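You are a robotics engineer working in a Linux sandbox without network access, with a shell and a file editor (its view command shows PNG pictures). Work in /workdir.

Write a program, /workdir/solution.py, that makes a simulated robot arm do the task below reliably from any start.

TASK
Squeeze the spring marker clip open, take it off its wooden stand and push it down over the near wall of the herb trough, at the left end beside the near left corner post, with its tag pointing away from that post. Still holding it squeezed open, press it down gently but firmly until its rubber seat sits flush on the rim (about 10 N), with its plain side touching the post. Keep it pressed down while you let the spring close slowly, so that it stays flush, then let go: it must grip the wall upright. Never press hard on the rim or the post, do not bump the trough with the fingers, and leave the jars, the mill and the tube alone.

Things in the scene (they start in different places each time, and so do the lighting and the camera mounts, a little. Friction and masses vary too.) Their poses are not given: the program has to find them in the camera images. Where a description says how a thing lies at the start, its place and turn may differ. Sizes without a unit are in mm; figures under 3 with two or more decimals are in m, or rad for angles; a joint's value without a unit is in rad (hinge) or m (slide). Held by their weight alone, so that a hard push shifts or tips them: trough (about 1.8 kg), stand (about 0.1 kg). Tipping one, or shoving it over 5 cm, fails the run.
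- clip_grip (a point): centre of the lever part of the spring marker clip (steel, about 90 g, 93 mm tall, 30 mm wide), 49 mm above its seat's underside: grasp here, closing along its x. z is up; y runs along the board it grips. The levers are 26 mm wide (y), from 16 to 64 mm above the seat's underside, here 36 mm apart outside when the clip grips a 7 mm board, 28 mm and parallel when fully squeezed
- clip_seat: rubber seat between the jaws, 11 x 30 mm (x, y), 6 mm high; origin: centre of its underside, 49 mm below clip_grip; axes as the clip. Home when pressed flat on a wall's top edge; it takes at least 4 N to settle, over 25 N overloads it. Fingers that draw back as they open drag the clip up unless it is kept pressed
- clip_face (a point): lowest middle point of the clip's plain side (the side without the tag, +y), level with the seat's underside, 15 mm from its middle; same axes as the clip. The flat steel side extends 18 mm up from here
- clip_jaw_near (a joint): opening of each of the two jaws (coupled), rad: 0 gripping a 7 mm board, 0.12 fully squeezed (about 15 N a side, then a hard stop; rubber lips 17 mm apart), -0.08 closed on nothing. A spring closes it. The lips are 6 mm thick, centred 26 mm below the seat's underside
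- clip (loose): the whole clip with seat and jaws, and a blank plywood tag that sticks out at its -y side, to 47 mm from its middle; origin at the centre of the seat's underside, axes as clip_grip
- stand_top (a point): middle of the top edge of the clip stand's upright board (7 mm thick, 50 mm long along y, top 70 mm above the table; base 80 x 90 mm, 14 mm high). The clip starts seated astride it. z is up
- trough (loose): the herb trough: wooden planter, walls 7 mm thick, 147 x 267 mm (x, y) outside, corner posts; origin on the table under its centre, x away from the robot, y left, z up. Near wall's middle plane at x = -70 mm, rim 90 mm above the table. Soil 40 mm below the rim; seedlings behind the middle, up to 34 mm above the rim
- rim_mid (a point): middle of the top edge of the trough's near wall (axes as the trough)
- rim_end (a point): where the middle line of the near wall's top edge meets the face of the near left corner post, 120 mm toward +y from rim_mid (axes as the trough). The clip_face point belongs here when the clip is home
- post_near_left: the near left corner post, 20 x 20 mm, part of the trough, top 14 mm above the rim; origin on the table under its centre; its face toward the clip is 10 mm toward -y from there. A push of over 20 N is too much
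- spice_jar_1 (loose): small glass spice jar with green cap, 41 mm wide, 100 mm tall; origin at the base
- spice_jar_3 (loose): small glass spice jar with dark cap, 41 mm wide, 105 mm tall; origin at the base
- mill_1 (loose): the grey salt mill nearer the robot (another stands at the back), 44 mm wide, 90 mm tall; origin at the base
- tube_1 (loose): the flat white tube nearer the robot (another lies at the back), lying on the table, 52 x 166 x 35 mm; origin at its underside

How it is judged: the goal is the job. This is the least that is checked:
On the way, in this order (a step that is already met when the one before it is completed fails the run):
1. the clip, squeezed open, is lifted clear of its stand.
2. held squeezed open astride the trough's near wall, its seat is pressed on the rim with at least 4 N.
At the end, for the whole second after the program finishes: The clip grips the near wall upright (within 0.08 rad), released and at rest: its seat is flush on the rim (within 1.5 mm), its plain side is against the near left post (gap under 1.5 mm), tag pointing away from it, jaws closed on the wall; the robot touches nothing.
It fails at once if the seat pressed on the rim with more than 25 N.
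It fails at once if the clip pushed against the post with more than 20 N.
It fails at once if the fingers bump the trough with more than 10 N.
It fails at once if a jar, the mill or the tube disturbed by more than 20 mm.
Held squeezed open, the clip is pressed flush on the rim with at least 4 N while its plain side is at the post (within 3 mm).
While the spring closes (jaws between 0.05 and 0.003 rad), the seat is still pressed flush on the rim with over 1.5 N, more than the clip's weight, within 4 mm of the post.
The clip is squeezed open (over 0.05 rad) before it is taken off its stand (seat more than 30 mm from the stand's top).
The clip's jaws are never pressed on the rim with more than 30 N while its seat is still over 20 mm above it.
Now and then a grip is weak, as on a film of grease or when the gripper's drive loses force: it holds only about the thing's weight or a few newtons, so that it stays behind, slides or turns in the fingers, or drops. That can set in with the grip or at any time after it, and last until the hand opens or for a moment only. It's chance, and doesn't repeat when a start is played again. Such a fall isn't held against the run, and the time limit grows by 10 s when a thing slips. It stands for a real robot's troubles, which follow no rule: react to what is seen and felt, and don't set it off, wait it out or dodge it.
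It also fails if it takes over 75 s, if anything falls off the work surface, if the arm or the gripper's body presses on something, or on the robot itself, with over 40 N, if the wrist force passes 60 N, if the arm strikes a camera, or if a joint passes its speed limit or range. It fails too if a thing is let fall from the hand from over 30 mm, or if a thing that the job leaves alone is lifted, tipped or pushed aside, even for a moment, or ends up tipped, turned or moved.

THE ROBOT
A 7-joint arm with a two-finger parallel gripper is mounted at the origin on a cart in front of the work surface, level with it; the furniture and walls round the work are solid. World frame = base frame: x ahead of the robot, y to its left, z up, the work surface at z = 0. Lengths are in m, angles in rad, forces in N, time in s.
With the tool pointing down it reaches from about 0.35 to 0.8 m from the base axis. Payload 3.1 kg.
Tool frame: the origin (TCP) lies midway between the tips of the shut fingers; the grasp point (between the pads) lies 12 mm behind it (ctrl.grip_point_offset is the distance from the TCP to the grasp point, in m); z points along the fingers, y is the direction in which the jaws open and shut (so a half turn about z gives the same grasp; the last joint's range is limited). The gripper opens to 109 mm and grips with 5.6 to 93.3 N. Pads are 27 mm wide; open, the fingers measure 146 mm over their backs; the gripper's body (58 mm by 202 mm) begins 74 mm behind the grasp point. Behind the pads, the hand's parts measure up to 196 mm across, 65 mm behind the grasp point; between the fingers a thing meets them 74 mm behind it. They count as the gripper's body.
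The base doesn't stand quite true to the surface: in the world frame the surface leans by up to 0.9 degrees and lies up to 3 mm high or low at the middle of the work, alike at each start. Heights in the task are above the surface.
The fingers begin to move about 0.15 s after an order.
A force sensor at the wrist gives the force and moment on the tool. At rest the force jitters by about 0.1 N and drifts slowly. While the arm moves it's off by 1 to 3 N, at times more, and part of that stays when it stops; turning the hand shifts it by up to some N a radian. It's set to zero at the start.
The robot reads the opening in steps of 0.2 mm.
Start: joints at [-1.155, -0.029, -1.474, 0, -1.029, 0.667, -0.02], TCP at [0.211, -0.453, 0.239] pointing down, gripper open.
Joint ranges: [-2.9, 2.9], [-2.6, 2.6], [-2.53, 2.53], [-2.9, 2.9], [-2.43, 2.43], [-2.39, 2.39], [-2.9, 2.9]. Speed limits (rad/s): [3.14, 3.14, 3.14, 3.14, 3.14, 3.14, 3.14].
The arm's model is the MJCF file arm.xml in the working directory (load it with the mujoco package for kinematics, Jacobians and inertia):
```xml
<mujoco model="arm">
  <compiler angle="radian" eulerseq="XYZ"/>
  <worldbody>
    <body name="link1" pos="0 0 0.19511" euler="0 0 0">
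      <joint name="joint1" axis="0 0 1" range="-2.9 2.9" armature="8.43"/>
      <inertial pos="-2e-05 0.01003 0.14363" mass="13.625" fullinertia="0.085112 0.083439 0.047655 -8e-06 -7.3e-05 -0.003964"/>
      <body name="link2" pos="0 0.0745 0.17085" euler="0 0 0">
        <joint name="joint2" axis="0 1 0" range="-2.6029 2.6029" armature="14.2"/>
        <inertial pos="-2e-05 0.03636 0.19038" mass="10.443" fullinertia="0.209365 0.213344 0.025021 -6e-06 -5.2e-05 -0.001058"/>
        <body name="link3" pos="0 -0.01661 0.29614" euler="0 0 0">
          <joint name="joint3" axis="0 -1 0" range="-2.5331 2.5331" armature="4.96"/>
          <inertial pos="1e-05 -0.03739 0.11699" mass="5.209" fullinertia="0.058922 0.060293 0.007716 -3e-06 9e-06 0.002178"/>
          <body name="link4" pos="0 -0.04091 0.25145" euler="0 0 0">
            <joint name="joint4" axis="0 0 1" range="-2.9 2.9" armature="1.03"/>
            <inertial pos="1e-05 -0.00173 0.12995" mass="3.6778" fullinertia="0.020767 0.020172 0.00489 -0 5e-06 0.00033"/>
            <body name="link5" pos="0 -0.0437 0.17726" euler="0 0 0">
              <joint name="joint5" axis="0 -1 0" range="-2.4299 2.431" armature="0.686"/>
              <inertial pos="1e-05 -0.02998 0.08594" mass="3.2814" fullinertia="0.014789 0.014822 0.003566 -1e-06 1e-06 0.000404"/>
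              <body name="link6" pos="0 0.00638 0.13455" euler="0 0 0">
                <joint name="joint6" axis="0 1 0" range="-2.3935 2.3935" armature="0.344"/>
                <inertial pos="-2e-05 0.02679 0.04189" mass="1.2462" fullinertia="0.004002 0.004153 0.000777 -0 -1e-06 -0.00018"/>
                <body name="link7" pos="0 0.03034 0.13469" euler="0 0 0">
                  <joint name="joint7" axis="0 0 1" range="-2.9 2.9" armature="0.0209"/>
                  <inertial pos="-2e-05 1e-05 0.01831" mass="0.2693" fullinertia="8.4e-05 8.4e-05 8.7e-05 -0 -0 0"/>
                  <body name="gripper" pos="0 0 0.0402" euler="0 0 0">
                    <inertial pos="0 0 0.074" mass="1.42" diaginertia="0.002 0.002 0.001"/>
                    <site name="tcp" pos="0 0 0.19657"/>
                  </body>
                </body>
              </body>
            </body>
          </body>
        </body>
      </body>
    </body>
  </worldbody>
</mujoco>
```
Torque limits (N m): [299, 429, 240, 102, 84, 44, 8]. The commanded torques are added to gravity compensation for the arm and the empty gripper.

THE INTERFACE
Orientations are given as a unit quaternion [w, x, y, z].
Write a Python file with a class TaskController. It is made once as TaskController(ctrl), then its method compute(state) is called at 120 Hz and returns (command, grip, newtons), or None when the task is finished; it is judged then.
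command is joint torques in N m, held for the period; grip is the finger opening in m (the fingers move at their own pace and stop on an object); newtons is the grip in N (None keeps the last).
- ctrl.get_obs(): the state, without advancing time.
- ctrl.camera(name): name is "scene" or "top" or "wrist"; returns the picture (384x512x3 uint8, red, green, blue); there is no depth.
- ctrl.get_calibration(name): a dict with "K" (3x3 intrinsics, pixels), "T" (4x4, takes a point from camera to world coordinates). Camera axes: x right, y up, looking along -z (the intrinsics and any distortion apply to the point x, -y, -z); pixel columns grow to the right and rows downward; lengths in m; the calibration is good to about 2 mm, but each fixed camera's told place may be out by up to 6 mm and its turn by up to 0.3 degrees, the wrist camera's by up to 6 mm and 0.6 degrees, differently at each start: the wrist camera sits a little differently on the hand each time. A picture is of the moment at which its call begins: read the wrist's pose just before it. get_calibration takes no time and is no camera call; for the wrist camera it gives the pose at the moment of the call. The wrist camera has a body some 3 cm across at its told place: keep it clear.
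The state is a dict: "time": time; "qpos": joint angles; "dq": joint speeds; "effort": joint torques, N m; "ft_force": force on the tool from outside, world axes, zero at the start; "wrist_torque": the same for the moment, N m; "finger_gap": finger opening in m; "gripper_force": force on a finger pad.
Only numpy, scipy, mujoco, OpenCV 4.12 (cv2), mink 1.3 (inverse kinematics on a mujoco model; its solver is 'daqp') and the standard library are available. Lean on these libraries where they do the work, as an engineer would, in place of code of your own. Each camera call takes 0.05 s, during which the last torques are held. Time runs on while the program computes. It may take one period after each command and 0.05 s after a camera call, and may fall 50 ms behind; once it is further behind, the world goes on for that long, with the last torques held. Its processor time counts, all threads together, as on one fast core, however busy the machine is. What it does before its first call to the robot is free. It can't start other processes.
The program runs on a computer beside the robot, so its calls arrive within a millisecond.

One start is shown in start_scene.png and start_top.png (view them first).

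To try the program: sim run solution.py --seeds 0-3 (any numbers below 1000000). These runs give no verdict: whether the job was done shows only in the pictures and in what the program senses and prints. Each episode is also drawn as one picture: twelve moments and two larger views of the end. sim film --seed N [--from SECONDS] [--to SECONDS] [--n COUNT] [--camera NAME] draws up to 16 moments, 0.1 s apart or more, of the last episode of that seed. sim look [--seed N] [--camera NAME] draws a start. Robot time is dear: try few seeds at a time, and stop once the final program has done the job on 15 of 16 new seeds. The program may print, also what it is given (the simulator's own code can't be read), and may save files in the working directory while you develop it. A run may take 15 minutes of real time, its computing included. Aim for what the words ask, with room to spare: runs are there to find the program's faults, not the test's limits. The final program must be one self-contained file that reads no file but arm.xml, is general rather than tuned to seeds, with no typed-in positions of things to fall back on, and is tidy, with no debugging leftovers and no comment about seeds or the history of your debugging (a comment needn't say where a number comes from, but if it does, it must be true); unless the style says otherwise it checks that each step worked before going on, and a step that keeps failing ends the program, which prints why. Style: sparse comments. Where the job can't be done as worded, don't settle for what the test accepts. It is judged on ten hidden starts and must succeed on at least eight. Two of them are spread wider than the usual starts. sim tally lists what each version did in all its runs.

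View /workdir/start_scene.png

View /workdir/start_top.png

```bash
cd /workdir; ls -la; cat arm.xml | head -5; sim --help; nproc
```

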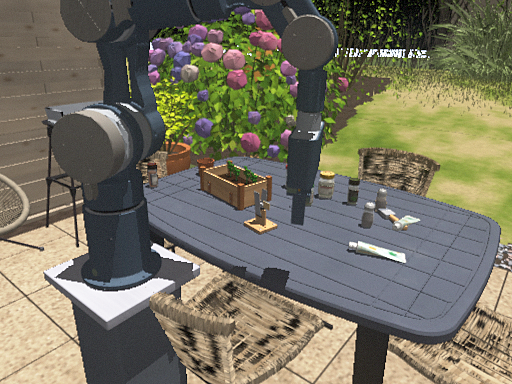

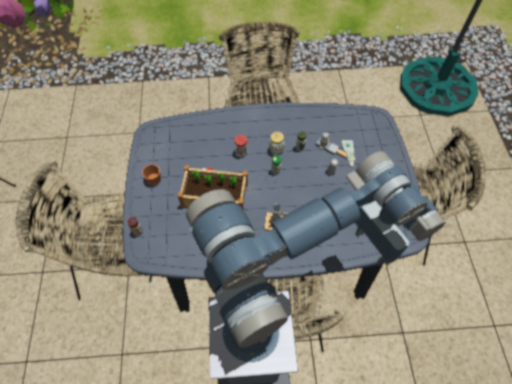

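```text
total 704
drwxr-xr-x  3 agent agent   4096 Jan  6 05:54 .
drwxr-xr-x 23 root  root    4096 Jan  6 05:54 ..
-rw-r--r--  1 agent agent   2431 Jan  1  1970 arm.xml
drwxr-xr-x  2 agent agent   4096 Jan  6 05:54 pics
-rw-r--r--  1 agent agent 415223 Jan  1  1970 start_scene.png
-rw-r--r--  1 agent agent 283279 Jan  1  1970 start_top.png
<mujoco model="arm">
  <compiler angle="radian" eulerseq="XYZ"/>
  <worldbody>
    <body name="link1" pos="0 0 0.19511" euler="0 0 0">
      <joint name="joint1" axis="0 0 1" range="-2.9 2.9" armature="8.43"/>
usage: sim [-h] {run,look,film,tally} ...

positional arguments:
  {run,look,film,tally}

options:
  -h, --help            show this help message and exit
4
```

```bash
cd /workdir; sim run --help; sim look --help; sim film --help; ls pics; for s in 1 2 3; do sim look --seed $s; done; sim look --seed 1 --camera wrist; python -c "
import cv2;print(cv2.imread('start_top.png').shape)"
```

```text
usage: sim run [-h] [--seeds SEEDS] [--film] program

positional arguments:
  program

options:
  -h, --help     show this help message and exit
  --seeds SEEDS
  --film
usage: sim look [-h] [--seed SEED] [--camera CAMERA]

options:
  -h, --help       show this help message and exit
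  --seed SEED
  --camera CAMERA
usage: sim film [-h] [--seed SEED] [--from START] [--to STOP] [--n N]
                [--camera CAMERA]

options:
  -h, --help       show this help message and exit
  --seed SEED
  --from START
  --to STOP
  --n N
  --camera CAMERA
picture: /workdir/pics/look_1.png
picture: /workdir/pics/look_2.png
picture: /workdir/pics/look_3.png
picture: /workdir/pics/look_4.png
(384, 512, 3)
```

View /workdir/pics/look_1.png

View /workdir/pics/look_2.png

View /workdir/pics/look_3.png

View /workdir/pics/look_4.png

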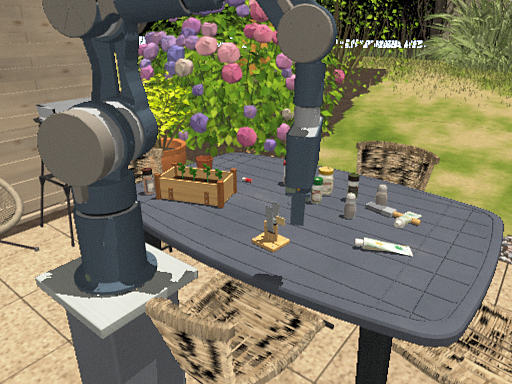

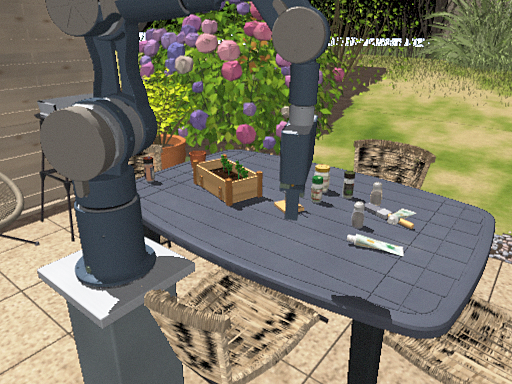

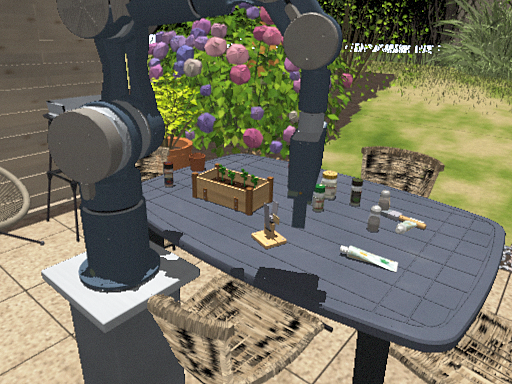

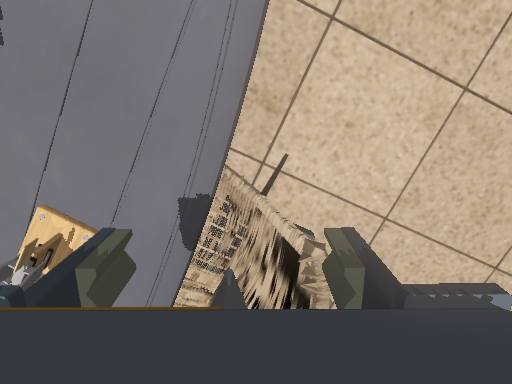

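```bash
cd /workdir; mkdir -p dev; cat > dev/p0.py <<'E'
import numpy as np, mujoco
np.set_printoptions(precision=4,suppress=True)
class TaskController:
    def __init__(s,ctrl):
        s.c=ctrl
        print([a for a in dir(ctrl) if not a.startswith('_')], ctrl.grip_point_offset)
        st=ctrl.get_obs(); print(st)
        m=mujoco.MjModel.from_xml_path('arm.xml'); d=mujoco.MjData(m); d.qpos[:]=st['qpos']; mujoco.mj_forward(m,d)
        T=np.eye(4);T[:3,:3]=d.site_xmat[0].reshape(3,3);T[:3,3]=d.site_xpos[0];print(T)
        for n in ('scene','top','wrist'):
            c=ctrl.get_calibration(n);print(n,c)
        print(np.linalg.inv(T)@c['T'])
    def compute(s,st): return None
E
sim run dev/p0.py --seeds 0-1
```

```text
seed 0: ran (1.3 s)
  peaks (forces smoothed over 0.04 s; joint_speed as a share of its limit): {'wrist_N': 0.31, 'joint_speed': 0.0}
  printed:
    ['IKError', 'camera', 'get_calibration', 'get_obs', 'grip_point_offset'] 0.0115
    {'time': 0.0, 'qpos': array([-1.1549, -0.0216, -1.4868,  0.0012, -1.0323,  0.667 , -0.02  ]), 'dq': array([-0.0034, -0.0014, -0.0028, -0.0001,  0.0016,  0.0052,  0.0005]), 'effort': array([ -0.698 , -50.0515,  50.0865,  -2.4   ,   4.3897,   0.0649,
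             0.0124]), 'ft_force': array([0., 0., 0.]), 'wrist_torque': array([-0.0037, -0.0024, -0.0056]), 'gripper_force': 0.0, 'finger_gap': 0.109436}
    [[-0.4222  0.9064 -0.0081  0.2086]
     [ 0.9062  0.4223  0.0214 -0.446 ]
     [ 0.0229  0.0017 -0.9997  0.2283]
     [ 0.      0.      0.      1.    ]]
    scene {'K': array([[386.0582,   0.    , 252.7384],
           [  0.    , 386.0582, 183.2023],
           [  0.    ,   0.    ,   1.    ]]), 'T': array([[ 0.612 ,  0.3005, -0.7316, -0.4908],
           [-0.7902,  0.1929, -0.5817, -0.8717],
           [-0.0337,  0.9341,  0.3555,  0.5909],
           [ 0.    ,  0.    ,  0.    ,  1.    ]])}
    top {'K': array([[426.2958,   0.    , 250.5367],
           [  0.    , 426.2958, 197.1912],
           [  0.    ,   0.    ,   1.    ]]), 'T': array([[-0.0522,  0.8522, -0.5205, -0.3812],
           [-0.9986, -0.0489,  0.0202,  0.0101],
           [-0.0082,  0.5209,  0.8536,  1.6372],
           [ 0.    ,  0.    ,  0.    ,  1.    ]])}
    wrist {'K': array([[332.1694,   0.    , 255.5417],
           [  0.    , 332.1694, 190.5234],
           [  0.    ,   0.    ,   1.    ]]), 'T': array([[-0.9063,  0.4035,  0.1259,  0.2352],
           [-0.4226, -0.8633, -0.2757, -0.5308],
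           [-0.0025, -0.3031,  0.953 ,  0.4038],
           [ 0.    ,  0.    ,  0.    ,  1.    ]])}
    [[-0.0004 -0.9596 -0.2812 -0.0841]
     [-1.      0.0006 -0.0007 -0.0114]
     [ 0.0008  0.2812 -0.9596 -0.1775]
     [ 0.      0.      0.      1.    ]]
seed 1: ran (1.3 s)
  peaks (forces smoothed over 0.04 s; joint_speed as a share of its limit): {'wrist_N': 0.31, 'joint_speed': 0.0}
  printed:
    ['IKError', 'camera', 'get_calibration', 'get_obs', 'grip_point_offset'] 0.0115
    {'time': 0.0, 'qpos': array([-1.1549, -0.0216, -1.4868,  0.0012, -1.0323,  0.6671, -0.02  ]), 'dq': array([-0.0029, -0.0002,  0.0036,  0.0028,  0.002 ,  0.0026,  0.0015]), 'effort': array([ -0.6962, -50.038 ,  50.093 ,  -2.384 ,   4.4017,   0.07  ,
             0.0122]), 'ft_force': array([0., 0., 0.]), 'wrist_torque': array([ 0.0055, -0.0125,  0.0037]), 'gripper_force': 0.0, 'finger_gap': 0.109436}
    [[-0.4223  0.9064 -0.0082  0.2086]
     [ 0.9062  0.4224  0.0215 -0.4459]
     [ 0.0229  0.0017 -0.9997  0.2282]
     [ 0.      0.      0.      1.    ]]
    scene {'K': array([[386.0582,   0.    , 252.7384],
           [  0.    , 386.0582, 183.2023],
           [  0.    ,   0.    ,   1.    ]]), 'T': array([[ 0.6183,  0.2828, -0.7333, -0.4747],
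           [-0.7859,  0.2143, -0.58  , -0.8534],
           [-0.0069,  0.9349,  0.3547,  0.5939],
           [ 0.    ,  0.    ,  0.    ,  1.    ]])}
    top {'K': array([[426.2958,   0.    , 250.5367],
           [  0.    , 426.2958, 197.1912],
           [  0.    ,   0.    ,   1.    ]]), 'T': array([[-0.0851,  0.858 , -0.5066, -0.3813],
           [-0.9961, -0.0859,  0.022 , -0.0005],
           [-0.0247,  0.5065,  0.8619,  1.6325],
           [ 0.    ,  0.    ,  0.    ,  1.    ]])}
    wrist {'K': array([[332.1694,   0.    , 255.5417],
           [  0.    , 332.1694, 190.5234],
           [  0.    ,   0.    ,   1.    ]]), 'T': array([[-0.9063,  0.4035,  0.1259,  0.2352],
           [-0.4226, -0.8633, -0.2757, -0.5308],
           [-0.0025, -0.3031,  0.953 ,  0.4038],
           [ 0.    ,  0.    ,  0.    ,  1.    ]])}
    [[-0.0003 -0.9597 -0.2811 -0.0841]
     [-1.      0.0006 -0.0007 -0.0114]
     [ 0.0008  0.2811 -0.9597 -0.1775]
     [ 0.      0.      0.      1.    ]]
2 run
```

```bash
cd /workdir; cat > dev/base.py <<'E'
import cv2
import mink
import mujoco
import numpy as np
from scipy.optimize import least_squares
from scipy.spatial.transform import Rotation

DT = 1 / 120
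UP = np.array([0.0, 0.0, 1.0])


def pose(R=np.eye(3), p=(0, 0, 0)):
    T = np.eye(4)
    T[:3, :3], T[:3, 3] = R, p
    return T


def rot(v):
    return Rotation.from_rotvec(v).as_matrix()


def rotvec(R):
    return Rotation.from_matrix(R).as_rotvec()


def down(yaw):
    """Tool pointing down, its x axis at the given heading."""
    return rot(yaw * UP) @ np.diag([1.0, -1.0, -1.0])


class Arm:
    """Follows a TCP target with mink and a computed-torque joint servo."""

    KP, KD, KI = 900.0, 50.0, 5000.0
    TORQUE = np.array([299, 429, 240, 102, 84, 44, 8]) * 0.8

    def __init__(self, state):
        self.model = mujoco.MjModel.from_xml_path("arm.xml")
        self.data = mujoco.MjData(self.model)
        self.ref = mink.Configuration(self.model, state["qpos"].copy())
        self.task = mink.FrameTask("tcp", "site", 1.0, 1.0)
        self.posture = mink.PostureTask(self.model, np.array([0, 1, 1, 4, 1, 1, 0]) * 2e-3, gain=0.02)
        self.posture.set_target(state["qpos"].copy())
        self.limits = [mink.ConfigurationLimit(self.model),
                       mink.VelocityLimit(self.model, {f"joint{i + 1}": 2.4 for i in range(7)})]
        self.speed = np.zeros(7)
        self.integral = np.zeros(7)
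        self.mass = np.zeros((7, 7))
        self.sense(state)
        self.target = self.tcp.copy()

    def sense(self, state):
        self.data.qpos[:], self.data.qvel[:] = state["qpos"], state["dq"]
        mujoco.mj_forward(self.model, self.data)
        self.tcp = pose(self.data.site_xmat[0].reshape(3, 3), self.data.site_xpos[0])

    def torque(self):
        error = self.ref.q - self.data.qpos
        self.task.set_target(mink.SE3.from_matrix(self.target))
        speed = mink.solve_ik(self.ref, [self.task, self.posture], DT, "daqp", damping=1e-8, limits=self.limits)
        self.ref.integrate_inplace(speed, DT)
        accel = np.clip((speed - self.speed) / DT, -12, 12)
        self.speed = speed
        self.integral = np.clip(self.integral + self.KI * error * DT, -8, 8)
        wanted = accel + self.KP * error + self.KD * (speed - self.data.qvel) + self.integral
        tau = np.zeros(7)
        mujoco.mj_mulM(self.model, self.data, tau, wanted)
        return np.clip(tau + self.data.qfrc_bias, -self.TORQUE, self.TORQUE)


class Base:
    def __init__(self, ctrl):
        self.ctrl = ctrl
        self.state = ctrl.get_obs()
        self.arm = Arm(self.state)
        self.arm.model.opt.gravity[:] = 0
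        self.grip, self.newtons = 0.109, 40.0
        self.plan = self.run()

    def compute(self, state):
        self.state = state
        self.arm.sense(state)
        try:
            next(self.plan)
        except StopIteration:
            return None
        return self.arm.torque(), self.grip, self.newtons

    def wait(self, seconds):
        for _ in range(round(seconds / DT)):
            yield

    def move(self, goal, speed=0.3, turn=1.1):
        start = self.arm.target.copy()
        shift, twist = goal[:3, 3] - start[:3, 3], rotvec(goal[:3, :3] @ start[:3, :3].T)
        length = np.linalg.norm(shift)
        steps = int(max(length / speed, np.linalg.norm(twist) / turn, 1.8 * length ** 0.5, 0.25) / DT)
        for u in np.arange(1, steps + 1) / steps:
            s = u ** 3 * (10 - 15 * u + 6 * u * u)
            self.arm.target = pose(rot(s * twist) @ start[:3, :3], start[:3, 3] + s * shift)
            yield
E
cat > dev/t1.py <<'E'
import pickle,time
np.set_printoptions(precision=4,suppress=True,linewidth=160)
class TaskController(Base):
    def snap(s,cam='wrist'):
        st=s.ctrl.get_obs(); s.arm.sense(st); c=s.ctrl.get_calibration(cam)
        s.pics.append(dict(cam=cam,K=c['K'],T=c['T'],tcp=s.arm.tcp.copy(),img=s.ctrl.camera(cam),q=st['qpos']))
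    def compute(s,st):
        r=Base.compute(s,st)
        s.log.append(np.r_[st['time'],s.arm.tcp[:3,3],s.arm.target[:3,3],st['ft_force'],st['qpos']-s.arm.ref.q,st['dq'],r[0] if r else np.zeros(7)])
        return r
    log=[]
    def run(s):
        s.pics=[]
        s.snap('top'); s.snap('scene')
        for p,yaw in (((0.42,0.05,0.42),np.pi),((0.55,-0.03,0.38),1.5*np.pi)):
            yield from s.move(pose(down(yaw),p))
            yield from s.wait(.4)
            print(s.state['time'],s.arm.tcp[:3,3]-p,s.state['qpos'],s.state['ft_force'])
            s.snap()
            yield from s.wait(.2)
        pickle.dump((s.pics,np.array(s.log)),open('dev/d_%d.pkl'%(abs(s.pics[0]['T'][0,3])*1e6),'wb'))
E
cat dev/base.py dev/t1.py > dev/r.py; sim run dev/r.py --seeds 0-3; ls -tr dev
```

```text
seed 0: ran (6.12 s, 0.09 s of it while the program computed)
  peaks (forces smoothed over 0.04 s; joint_speed as a share of its limit): {'wrist_N': 3.96, 'joint_speed': 0.72}
  printed:
    2.4917 [0.0001 0.0001 0.0004] [ 0.0953 -0.1886 -1.2323 -0.0003 -1.1701  0.927   0.0955] [-2.1982 -0.9916  0.011 ]
    4.5667 [-0.0008 -0.     -0.0023] [-0.0728  0.1446 -1.0347  0.0001 -0.9685  0.9986 -1.6451] [-1.2388 -3.3928 -2.6896]
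seed 1: ran (6.08 s, 0.05 s of it while the program computed)
  peaks (forces smoothed over 0.04 s; joint_speed as a share of its limit): {'wrist_N': 3.2, 'joint_speed': 0.72}
  printed:
    2.45 [0.0001 0.0001 0.0003] [ 0.0953 -0.1885 -1.2324 -0.0003 -1.1701  0.9269  0.0955] [0.4785 1.5251 0.496 ]
    4.525 [-0.0006  0.0001 -0.0018] [-0.0728  0.1442 -1.0343  0.0002 -0.9683  0.9986 -1.6451] [-0.2397  2.7546 -1.7493]
seed 2: ran (6.08 s, 0.06 s of it while the program computed)
  peaks (forces smoothed over 0.04 s; joint_speed as a share of its limit): {'wrist_N': 4.06, 'joint_speed': 0.72}
  printed:
    2.4583 [0.0001 0.0001 0.0006] [ 0.0953 -0.1889 -1.232  -0.0003 -1.1701  0.9271  0.0955] [-0.3652  0.0668  0.6755]
    4.5333 [ 0.0004 -0.0002  0.001 ] [-0.0727  0.1416 -1.0318 -0.0002 -0.9677  0.9985 -1.6451] [-1.2216  0.2942  2.0701]
seed 3: ran (6.03 s)
  peaks (forces smoothed over 0.04 s; joint_speed as a share of its limit): {'wrist_N': 3.91, 'joint_speed': 0.72}
  printed:
    2.4 [0.0001 0.0001 0.0001] [ 0.0952 -0.1883 -1.2326 -0.0002 -1.1701  0.927   0.0955] [-0.6312 -0.4951  0.2812]
    4.475 [-0.0005 -0.     -0.0016] [-0.0729  0.144  -1.0341  0.0001 -0.9683  0.9984 -1.6451] [-0.8517 -0.5456 -1.7262]
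seed 0 drawn, picture: /workdir/pics/film_6_0.png
seed 1 drawn, picture: /workdir/pics/film_6_1.png
seed 2 drawn, picture: /workdir/pics/film_6_2.png
seed 3 drawn, picture: /workdir/pics/film_6_3.png
4 run
p0.py
base.py
t1.py
r.py
d_381163.pkl
d_381347.pkl
d_380036.pkl
d_395330.pkl
```

```bash
cd /workdir; cat > dev/v.py <<'E'
import pickle,cv2,numpy as np,glob,os
np.set_printoptions(precision=4,suppress=True,linewidth=200)
fs=sorted(glob.glob('dev/d_*.pkl'),key=os.path.getmtime)
rows=[]
for f in fs:
    p,l=pickle.load(open(f,'rb'))
    rows.append(np.hstack([p[i]['img'] for i in (0,2,3)]))
cv2.imwrite('pics/a.png',np.vstack(rows)[...,::-1])
p,l=pickle.load(open(fs[0],'rb'))
for r in l[::12]: print(r[:1],(r[1:4]-r[4:7])*1e3,r[7:10].round(1),(r[10:17]*1e3).round(1),r[24:].round(1))
E
python dev/v.py; python -c "import matplotlib"
```

View /workdir/pics/a.png

```text
[0.] [ 0.0497 -0.1139  0.1271] [0. 0. 0.] [-0.  0.  0. -0.  0.  0.  0.] [-1.7  0.4 -1.2 -0.2 -0.2  0.  -0. ]
[0.2917] [-0.2384 -0.7467 -0.1582] [-0.3 -1.6 -0.4] [-0.9  1.   0.5 -0.2  1.  -0.   0.6] [ 14.9 -24.4  -5.2   1.   -1.9   0.2  -0. ]
[0.3917] [-0.2766 -0.8448  0.0736] [-0.9 -1.1  0.4] [-1.   1.3  1.2 -0.3  1.5  1.   3.7] [ 13.3 -29.2  -6.3   1.   -1.9  -0.5  -0.1]
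[0.4917] [-0.9441 -0.8311 -0.3716] [-0.9 -1.  -0.4] [-2.   2.5  1.4 -0.5  1.8  2.2  5.7] [ 18.4 -33.9  -4.4   1.8  -1.9  -0.7  -0.2]
[0.5917] [-0.9599 -1.8373 -0.427 ] [-1.7 -1.3 -1.2] [-3.1  3.6  2.2 -0.5  2.4  1.2  3.9] [ 22.1 -31.3  -6.7   2.1  -2.5  -0.4  -0.2]
[0.6917] [-1.1383 -2.4392 -0.8239] [-1.8 -0.9 -0.5] [-4.6  4.7  2.2 -0.3  2.9  0.7  2.3] [ 24.4 -26.2  -2.1   2.1  -2.2  -0.4  -0.2]
[0.7917] [-1.09   -3.3629 -0.9987] [-1.7 -0.8 -1.1] [-6.3  5.2  2.1 -0.1  3.1 -0.9  1. ] [ 26.4 -12.7   1.3   1.9  -1.6   0.6  -0.1]
[0.8917] [-0.9146 -4.3098 -1.4059] [-1.4 -1.8 -1.7] [-8.2  5.3  1.1 -0.1  2.9 -3.6 -0.4] [26.3  1.4  3.   2.1 -1.4  1.2 -0.1]
[0.9917] [-1.1834 -4.4075 -1.4888] [-1.2 -0.3 -0.5] [-10.    4.3   0.   -0.1   2.8  -3.   -8.2] [23.5 18.   8.1  1.8 -1.   1.1  0.2]
[1.0917] [-1.7695 -4.149  -2.2012] [-1.7 -0.1 -0.4] [-11.5   2.8  -2.7  -0.    2.2  -2.7 -13.1] [19.  24.1 14.7  1.5 -0.4  1.   0.2]
[1.1917] [-1.5261 -4.2545 -1.7348] [-0.7 -0.2  0.1] [-12.1   0.6  -3.4   0.    1.2  -3.   -9.5] [ 8.3 35.6  9.6  1.1 -0.4  1.   0.2]
[1.2917] [-1.7674 -3.891  -1.7995] [-2.5 -0.4 -0.1] [-12.   -1.6  -5.    0.3  -0.1  -3.   -6. ] [-2.1 35.8 11.5  0.5  0.1  0.8  0.2]
[1.3917] [-2.3376 -3.1036 -1.5597] [-1.8  1.4 -0. ] [-10.7  -3.2  -5.1   0.8  -3.5  -3.8  -3.4] [-10.5  28.9   4.2  -1.1   1.9   0.8   0.2]
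[1.4917] [-1.7992 -2.4387 -1.5075] [-0.8  1.2  0.6] [-8.8 -3.5 -5.3  1.6 -3.1 -3.6 -1.4] [-14.2   9.3   3.8  -2.3   1.2   0.9   0.2]
[1.5917] [-1.3662 -2.0486 -1.0716] [-1.7  1.3  0.9] [-6.6 -3.6 -4.7  1.1 -2.4 -2.9 -0.1] [-17.5   5.   -1.   -2.    0.7   0.8   0.1]
[1.6917] [-0.9327 -1.6155 -0.6541] [-1.5  0.1  0.2] [-4.5 -3.1 -3.6  0.5 -1.8 -2.3  0.6] [-15.3  -4.3  -4.5  -2.    0.4   0.7   0.1]
[1.7917] [-0.7275 -0.9948 -0.5894] [-2.1  0.7 -0.2] [-2.6 -2.  -2.7  0.2 -1.3 -1.4  0.8] [-13.3  -6.9  -4.7  -2.1   0.5   0.5   0.1]
[1.8917] [-0.307  -0.5657  0.1077] [-1.1  0.2  0.9] [-1.2 -1.5 -0.9 -0.1 -0.7 -0.6  0.7] [-9.9 -3.  -4.3 -1.5  0.6  0.6  0.1]
[1.9917] [-0.2063 -0.0682 -0.347 ] [-1.5  0.1 -0.5] [-0.2  0.  -0.6  0.1 -0.3 -0.2  0.6] [-2.5 -3.3  0.8 -1.9  0.7  0.7  0.1]
[2.0917] [0.1607 0.0737 0.6573] [-2.2 -0.8  0.2] [ 0.4 -0.4  1.  -0.2  0.   0.1  0.7] [ 3.9 10.  -3.3 -1.1  1.   0.7  0.1]
[2.1917] [-0.0043  0.1204 -0.117 ] [-2.2 -0.6 -1. ] [ 0.4  0.9  0.6 -0.1 -0.3  0.1  0.7] [ 1.9 -8.1 -1.7 -1.1  1.4  0.7  0.1]
[2.2917] [0.2024 0.0905 0.375 ] [-2.4 -0.6  0.1] [ 0.4  0.5  1.2 -0.2 -0.1  0.2  0.7] [ 2.2  1.  -5.9 -0.7  1.1  0.7  0.1]
[2.3917] [-0.002   0.1046 -0.2695] [-2.1 -0.9 -1. ] [ 0.4  0.7  0.1 -0.2 -0.2 -0.1  0.7] [-1.3 -9.8 -1.8 -0.8  1.2  0.8  0.1]
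[2.4917] [0.1221 0.0715 0.3865] [-2.2 -1.   0. ] [ 0.4 -0.2  0.6 -0.3  0.   0.   0.7] [-2.6 -0.2 -5.  -0.9  0.9  0.7  0.1]
[2.6417] [-0.0046  0.0837 -0.1847] [-2.1 -0.8 -0.7] [ 0.4  0.2 -0.2 -0.2  0.3  0.2  0.7] [-4.7 -5.6 -1.9 -0.8  1.   0.6  0.1]
[2.7417] [ 0.1152 -0.0149  0.3256] [-2.  -0.9 -0.1] [ 0.2 -0.3  0.4 -0.3  0.2  0.1  0.7] [-4.4 -2.3 -4.3 -0.7  0.8  0.7  0.1]
[2.8417] [-0.4585  0.0174 -0.0481] [-2.6 -0.8 -0.2] [ 0.3 -0.7 -0.6 -0.1 -0.5  0.1  7.3] [-8.  17.5  3.7 -0.7  1.9  0.5 -0.3]
[2.9417] [-0.3904  0.0996  0.0008] [-2.  -0.2  0.4] [ 0.5 -1.3 -1.1 -0.2 -0.4 -0.4 14.5] [-7.9 18.5  5.2 -0.6  1.6  0.7 -0.4]
[3.0417] [-0.7831  0.3797 -0.2512] [-3.  -0.2  0.5] [ 1.1 -1.3 -1.5 -0.  -0.9 -0.2 17.2] [-10.2  21.5   5.8  -1.    1.8   0.6  -0.5]
[3.1417] [-0.7979  0.5016  0.4782] [-3.1 -1.   0.9] [ 1.5 -2.4 -1.  -0.2 -1.1 -0.3 20.9] [-11.8  24.    4.1  -0.7   1.7   0.7  -0.5]
[3.2417] [-1.3511  0.6442 -0.2331] [-2.5 -1.6 -0.3] [ 1.7 -2.3 -2.2 -0.1 -1.8 -0.5 27.2] [-9.1 16.8  5.9 -0.8  2.   0.7 -0.6]
[3.3417] [-1.212  0.77   0.959] [-2.7 -2.5  0.5] [ 1.9 -4.  -1.4 -0.2 -1.9 -0.6 32.2] [-6.4 22.5  1.8 -0.1  1.4  0.8 -0.6]
[3.4417] [-1.7157  0.7999 -0.3674] [-2.7 -2.2  0. ] [ 1.8 -2.9 -3.1 -0.1 -2.4 -0.8 34.7] [-3.8  2.1 10.  -0.5  1.8  0.8 -0.6]
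[3.5417] [-1.2247  0.7629  1.1768] [-1.8 -3.  -0.5] [ 1.7 -4.5 -1.7 -0.2 -2.1 -0.9 34.4] [-2.7 14.3  0.1  0.2  0.9  0.9 -0.5]
[3.6417] [-1.4824  0.7452 -0.3467] [-2.5 -3.1 -2.1] [ 1.5 -2.7 -3.  -0.1 -2.1 -0.9 31.3] [-1.6 -8.9  7.2 -0.   1.3  0.7 -0.4]
[3.7417] [-0.9516  0.4781  0.7759] [-1.9 -3.9 -0. ] [ 1.  -3.4 -1.6 -0.2 -1.8 -0.9 25.8] [ 2.2  0.1  0.6  0.6  0.9  0.8 -0.3]
[3.8417] [-0.6086  0.3141  0.4721] [-0.9 -3.6  0.8] [ 0.8 -2.3 -1.3 -0.3 -1.1 -0.7 18.7] [ -0.8 -13.2   2.9   0.4   0.6   0.9  -0.2]
[3.9417] [-0.793   0.2468 -0.773 ] [-1.7 -3.4 -2.5] [ 0.3 -0.4 -1.7  0.  -1.1 -0.5 10.9] [  1.7 -10.6   4.4   0.3   1.1   0.8  -0.2]
[4.0417] [ 0.5545 -0.0609  2.0802] [-1.2 -3.6  2.9] [ 0.3 -2.3  1.5 -0.4  0.3 -0.1  3.9] [-2.   1.9 -5.4  0.9 -0.1  0.8 -0.1]
[4.1417] [-1.0396  0.1224 -2.7049] [-1.9 -3.9 -3.6] [-0.1  2.7 -2.2  0.2 -0.8  0.3 -0.7] [ -4.7 -27.8  13.   -0.3   2.3   0.6  -0.1]
[4.2417] [ 1.2957 -0.2931  3.1335] [-1.  -4.   3.8] [-0.  -2.2  3.6 -0.4  0.8 -0.  -1.7] [ -5.   27.4 -15.8   1.3   0.1   0.8  -0.1]
[4.3417] [-0.8419  0.0226 -2.4355] [-2.2 -3.7 -3.3] [-0.1  2.7 -1.8  0.1 -0.8  0.1 -1.7] [ -1.8 -34.5  14.4   0.3   2.2   0.7  -0.1]
[4.4417] [ 0.5523 -0.1699  1.372 ] [-1.5 -3.8  1.1] [-0.1 -1.2  1.3 -0.2  0.4 -0.2 -1.7] [-4.2 21.  -8.2  1.2  0.3  0.8 -0.1]
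[4.5417] [ 0.1096 -0.1801  0.2658] [-1.2 -3.   0.6] [-0.1 -0.1  0.4 -0.3  0.2  0.2 -1.6] [ -2.6 -10.8   1.5   1.    0.9   0.7  -0.1]
[4.6917] [ 0.1787 -0.1827  0.8477] [-1.8 -4.1  1.9] [-0.1 -0.8  0.8 -0.2  0.4  0.5 -1.6] [-1.5 23.4 -8.9  1.5  0.4  0.6 -0.1]
[4.7917] [-0.1912 -0.1269 -0.4739] [-1.7 -3.7 -0. ] [-0.1  0.5 -0.4 -0.2  0.1  0.3 -1.7] [-1.  -7.9  1.3  1.6  1.   0.5 -0. ]
Traceback (most recent call last):
  File "<string>", line 1, in <module>
    import matplotlib
ModuleNotFoundError: No module named 'matplotlib'
```

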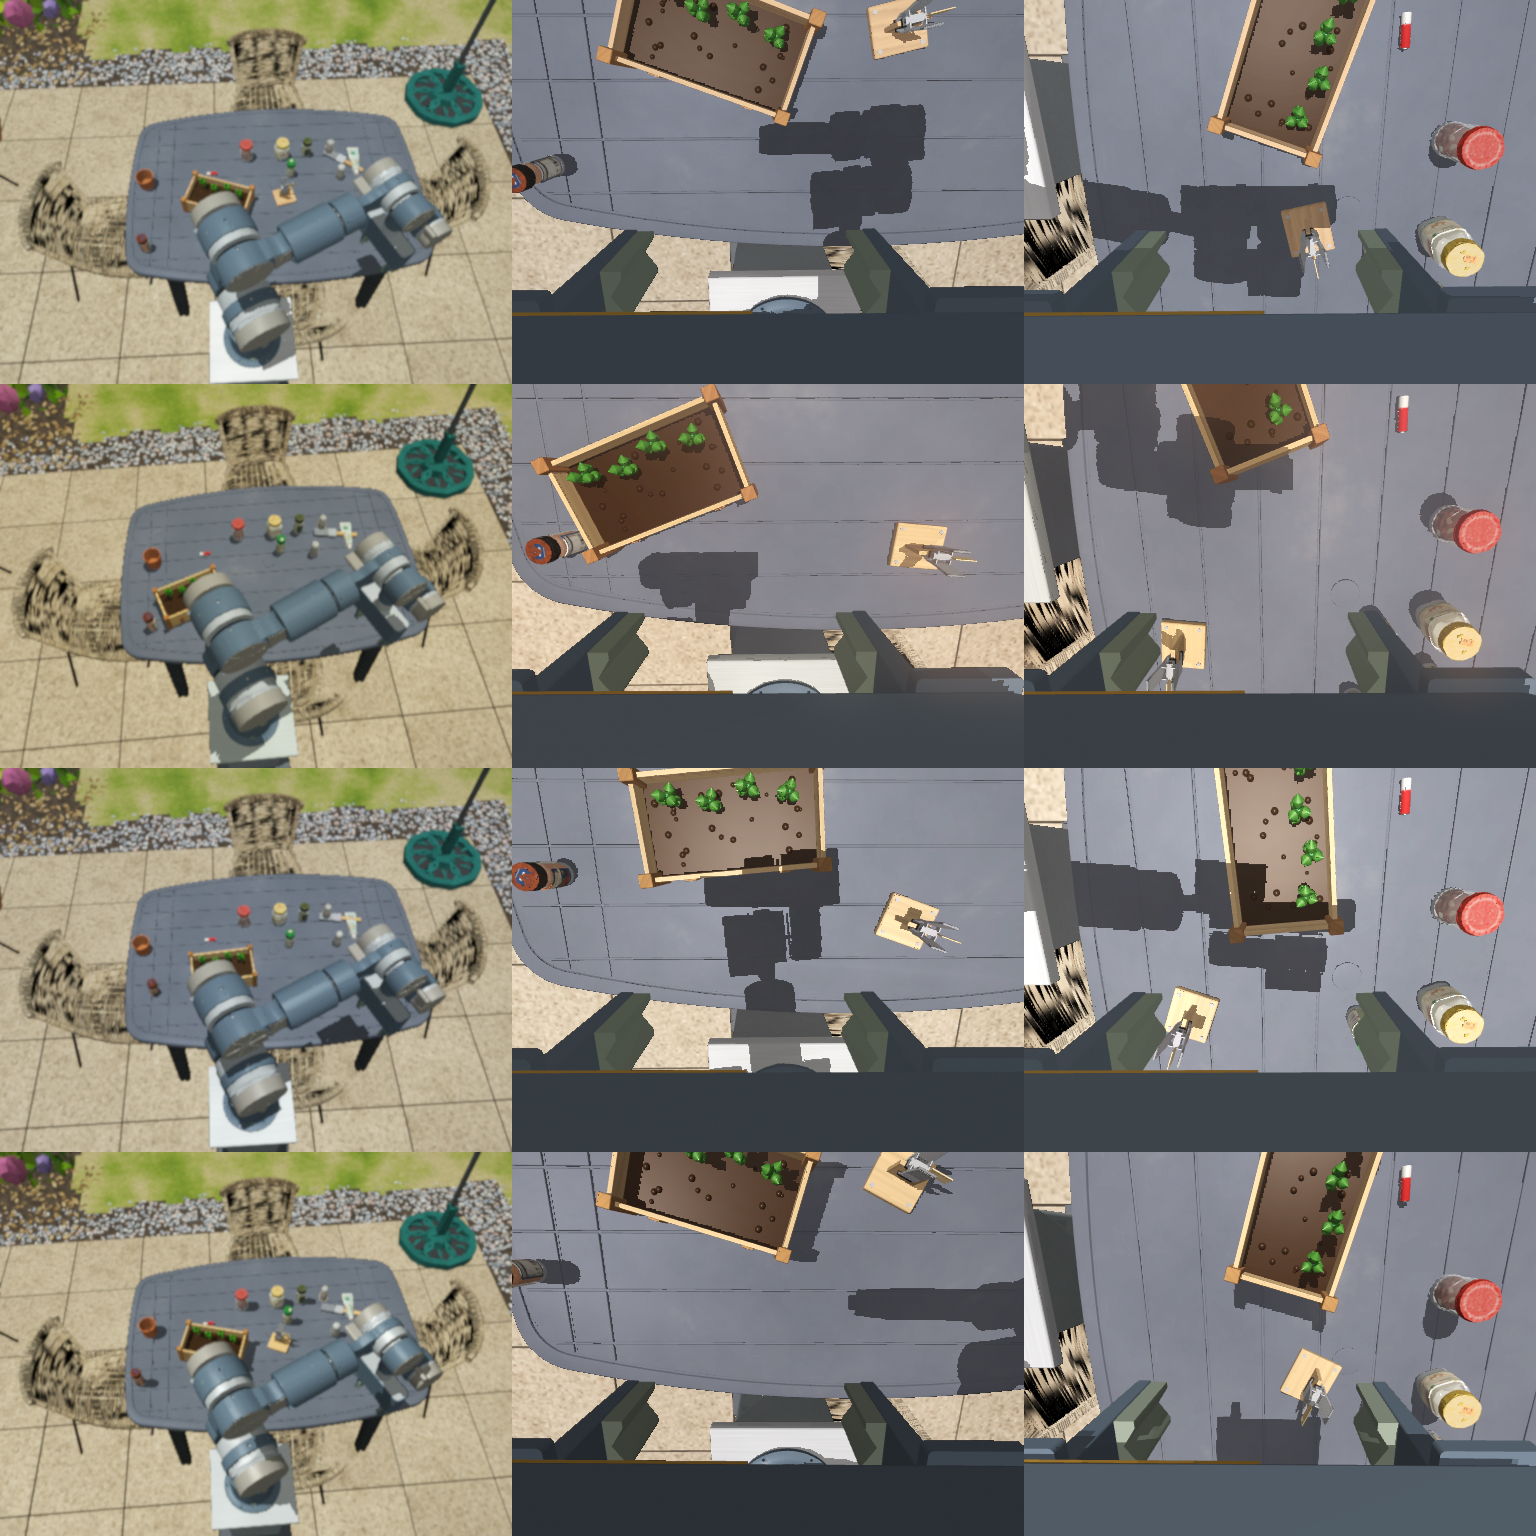

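```bash
cd /workdir; cat > dev/v2.py <<'E'
import pickle,cv2,numpy as np,glob,os,mujoco
np.set_printoptions(precision=3,suppress=True,linewidth=200)
fs=sorted(glob.glob('dev/d_*.pkl'),key=os.path.getmtime)
p,l=pickle.load(open(fs[0],'rb'))
i=np.searchsorted(l[:,0],4.1)
for r in l[i:i+45]: print(r[:1],(r[10:17]*1e3).round(2),(r[17:24]*1e3).round(0),r[24:].round(1))
E
python dev/v2.py
```

```text
[4.1] [ 0.02  1.35 -1.41 -0.04 -0.29  0.04  0.78] [ -8.  13.   9.  -1.  21.  14. -95.] [ -1.7 -22.1  11.4   0.4   1.4   0.7  -0.1]
[4.108] [-0.02  1.84 -1.81  0.02 -0.41  0.06  0.46] [ -6.   2.  12.   1.  19.   9. -79.] [ -2.1 -24.   13.1   0.1   1.6   0.8  -0.1]
[4.117] [-0.03  2.23 -2.14  0.08 -0.57  0.11  0.12] [ -2.  -2.  13.  -1.  12.   4. -68.] [ -3.8 -31.   16.2   0.    2.2   0.8  -0.1]
[4.125] [-0.06  2.5  -2.33  0.1  -0.67  0.14 -0.18] [ -5.  -9.  24.  -3.  12.  10. -48.] [ -1.5 -30.7  14.1   0.2   2.2   0.6  -0.1]
[4.133] [-0.06  2.66 -2.36  0.12 -0.74  0.18 -0.42] [ -1. -11.  24.   2.  12.   7. -41.] [ -3.7 -34.5  15.6  -0.3   2.3   0.7  -0.1]
[4.142] [-0.07  2.68 -2.25  0.19 -0.79  0.27 -0.67] [  1. -20.  29.   2.  11.   8. -31.] [ -4.7 -27.8  13.   -0.3   2.3   0.6  -0.1]
[4.15] [-0.07  2.59 -2.    0.19 -0.77  0.3  -0.85] [ -4. -23.  28.   1.  11.   8. -25.] [ -2.1 -25.1  12.1  -0.1   2.3   0.5  -0.1]
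[4.158] [-0.07  2.37 -1.69  0.18 -0.71  0.31 -1.06] [ -3. -28.  25.  -2.  12.   4. -16.] [ -2.9 -17.6  10.7   0.1   2.1   0.6  -0.1]
[4.167] [-0.08  2.08 -1.23  0.16 -0.61  0.28 -1.16] [ -3. -25.  21.   4.  15.   5. -13.] [ -3.2 -15.4   9.5  -0.2   1.9   0.6  -0.1]
[4.175] [-0.1   1.62 -0.67  0.11 -0.44  0.26 -1.31] [  1. -22.  22.   0.  11.   3. -13.] [-5.  -9.6  5.1  0.1  1.7  0.7 -0.1]
[4.183] [-0.09  1.09 -0.09  0.06 -0.29  0.22 -1.37] [ -4. -21.  18.  -0.  10.  -1. -12.] [-2.1 -1.6  1.7  0.4  1.4  0.8 -0.1]
[4.192] [-0.04  0.54  0.57 -0.02 -0.06  0.17 -1.49] [  1. -15.  12.  -2.  12.   5. -11.] [-5.6  3.  -1.1  0.5  1.   0.7 -0.1]
[4.2] [-0.04 -0.04  1.24 -0.13  0.16  0.13 -1.54] [  0. -10.   1.  -0.   8.   2.  -6.] [-5.3  8.5 -2.5  0.6  1.   0.8 -0.1]
[4.208] [-0.05 -0.63  1.89 -0.2   0.33  0.1  -1.61] [-2. -2. -0.  1. 14.  6. -4.] [-3.6 12.8 -7.4  0.8  0.3  0.8 -0.1]
[4.217] [-0.01 -1.15  2.44 -0.26  0.52  0.08 -1.63] [-2.  3. -2. -1. 10.  4. -4.] [ -4.4  20.2 -11.8   1.1   0.1   0.9  -0.1]
[4.225] [-0.03 -1.57  2.92 -0.3   0.67  0.07 -1.68] [-2.  2. -1.  2.  4.  7. -6.] [ -3.9  30.9 -17.4   1.2  -0.1   0.8  -0.1]
[4.233] [-0.02 -1.97  3.35 -0.36  0.77 -0.   -1.69] [ -3.   5. -13.  -1.  -1.   1.   0.] [ -3.3  36.4 -17.9   1.5  -0.1   0.9  -0.1]
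[4.242] [-0.01 -2.18  3.61 -0.42  0.78 -0.   -1.68] [ -0.  20. -22.   1.  -1.   7.  -0.] [ -5.   27.4 -15.8   1.3   0.1   0.8  -0.1]
[4.25] [ 0.01 -2.32  3.7  -0.46  0.82 -0.02 -1.63] [ -2.  20. -23.  -2.   3.   3.   3.] [ -4.2  31.9 -17.7   1.7  -0.3   0.9  -0.1]
[4.258] [-0.03 -2.32  3.68 -0.51  0.76 -0.   -1.67] [ -0.  25. -34.  -0.   3.   4.   2.] [ -4.6  28.3 -14.5   1.6  -0.2   0.9  -0.1]
[4.267] [-0.02 -2.18  3.47 -0.52  0.67  0.03 -1.66] [  0.  31. -33.   1.   3.   4.  -3.] [ -5.   22.  -13.6   1.5  -0.1   0.9  -0.1]
[4.275] [-0.03 -1.9   3.14 -0.5   0.61  0.01 -1.65] [  2.  29. -35.  -1.   1.   5.   1.] [ -5.6  19.3 -11.2   1.5   0.2   0.8  -0.1]
[4.283] [-0.   -1.45  2.72 -0.46  0.45  0.08 -1.67] [ -2.  30. -30.  -1.  -3.   9.  -2.] [ -3.8  11.9 -10.    1.5   0.6   0.7  -0.1]
[4.292] [-0.02 -0.95  2.17 -0.4   0.28  0.13 -1.67] [  1.  23. -34.   0.  -2.   7.  -1.] [-5.3  9.5 -5.6  1.2  0.8  0.6 -0.1]
[4.3] [-0.06 -0.36  1.48 -0.34  0.08  0.15 -1.66] [  0.  24. -26.  -1.   3.   6.  -1.] [-4.6 -1.9 -2.8  1.1  0.9  0.7 -0.1]
[4.308] [-0.06  0.26  0.82 -0.24 -0.06  0.19 -1.66] [  2.  15. -21.   1.   4.   3.   1.] [-5.5 -5.2 -0.2  0.8  1.1  0.7 -0.1]
[4.317] [-0.09  0.91  0.1  -0.15 -0.27  0.16 -1.64] [ -3.   8. -13.   0.   1.   6.   0.] [ -2.4 -11.7   2.6   0.8   1.5   0.6  -0.1]
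[4.325] [-0.07  1.58 -0.6  -0.06 -0.44  0.1  -1.66] [ -0.   0. -11.   1.   1.   3.  -0.] [ -3.8 -18.3   7.5   0.5   1.9   0.7  -0.1]
[4.333] [-0.11  2.16 -1.25  0.05 -0.62  0.08 -1.66] [-0. -1. -2. -0.  4.  1.  1.] [ -3.4 -29.3  10.2   0.3   2.1   0.8  -0.1]
[4.342] [-0.15  2.65 -1.75  0.1  -0.78  0.11 -1.69] [-2. -8. -1. -1.  9.  2. -2.] [ -1.8 -34.5  14.4   0.3   2.2   0.7  -0.1]
[4.35] [-0.16  3.08 -2.2   0.15 -0.88  0.11 -1.64] [ -2. -18.   5.   2.   8.   5.   2.] [ -2.1 -35.8  15.9  -0.    2.5   0.6  -0.1]
[4.358] [-0.19  3.33 -2.51  0.2  -0.97  0.09 -1.64] [  2. -24.   6.  -1.   8.   4.  -1.] [ -4.  -37.6  18.6  -0.    2.7   0.6  -0.1]
[4.367] [-0.2   3.42 -2.68  0.25 -1.    0.08 -1.65] [  2. -33.  15.   1.  13.   2.  -2.] [ -3.5 -32.8  16.4  -0.1   2.4   0.7  -0.1]
[4.375] [-0.23  3.42 -2.71  0.26 -0.99  0.05 -1.64] [ -0. -36.  17.  -4.  11.   1.  -0.] [ -1.8 -32.8  16.9   0.2   2.6   0.7  -0.1]
[4.383] [-0.22  3.19 -2.62  0.26 -0.9   0.01 -1.67] [  0. -38.  18.  -0.  13.  -1.  -3.] [ -2.2 -29.8  16.4  -0.    2.4   0.7  -0.1]
[4.392] [-0.22  2.79 -2.35  0.23 -0.85 -0.04 -1.65] [  2. -43.  19.  -1.  11.   2.   2.] [ -3.2 -19.   13.5   0.1   2.3   0.7  -0.1]
[4.4] [-0.2   2.32 -1.97  0.2  -0.7  -0.05 -1.63] [ -1. -46.  22.  -0.  10.   3.  -3.] [-2.  -8.8  9.2  0.3  2.   0.6 -0.1]
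[4.408] [-0.2   1.71 -1.46  0.14 -0.54 -0.07 -1.66] [ -2. -36.  18.   2.  11.   0.   2.] [-0.9 -8.2  7.6  0.3  1.8  0.7 -0.1]
[4.417] [-0.21  1.   -0.81  0.09 -0.35 -0.07 -1.66] [ -1. -35.  17.  -1.   8.  -1.   1.] [-1.4  3.   2.8  0.7  1.5  0.8 -0.1]
[4.425] [-0.17  0.25 -0.12 -0.01 -0.14 -0.09 -1.66] [ -3. -21.  11.  -1.   9.  -1.  -1.] [-0.9  3.9  0.3  0.8  1.2  0.8 -0.1]
[4.433] [-0.13 -0.48  0.59 -0.11  0.11 -0.13 -1.65] [ -2. -17.   5.   1.  10.   4.  -1.] [-1.9 14.  -3.6  0.9  0.8  0.8 -0.1]
[4.442] [-0.07 -1.21  1.3  -0.2   0.37 -0.15 -1.68] [ 2. -8.  2. -1.  9.  6.  1.] [-4.2 21.  -8.2  1.2  0.3  0.8 -0.1]
[4.45] [-0.08 -1.87  1.96 -0.25  0.55 -0.19 -1.65] [ 2.  0.  1. -1.  6.  1.  0.] [ -4.4  27.6 -13.6   1.4   0.    0.9  -0.1]
[4.458] [-0.08 -2.41  2.57 -0.34  0.74 -0.19 -1.64] [-1.  6. -2.  2. -1.  5. -1.] [ -2.5  34.7 -18.    1.5  -0.    0.8  -0.1]
[4.467] [-0.07 -2.87  3.07 -0.42  0.84 -0.21 -1.66] [  2.  13. -15.  -2.   0.   4.   1.] [ -4.2  38.5 -18.3   1.8  -0.2   0.9  -0.1]
```

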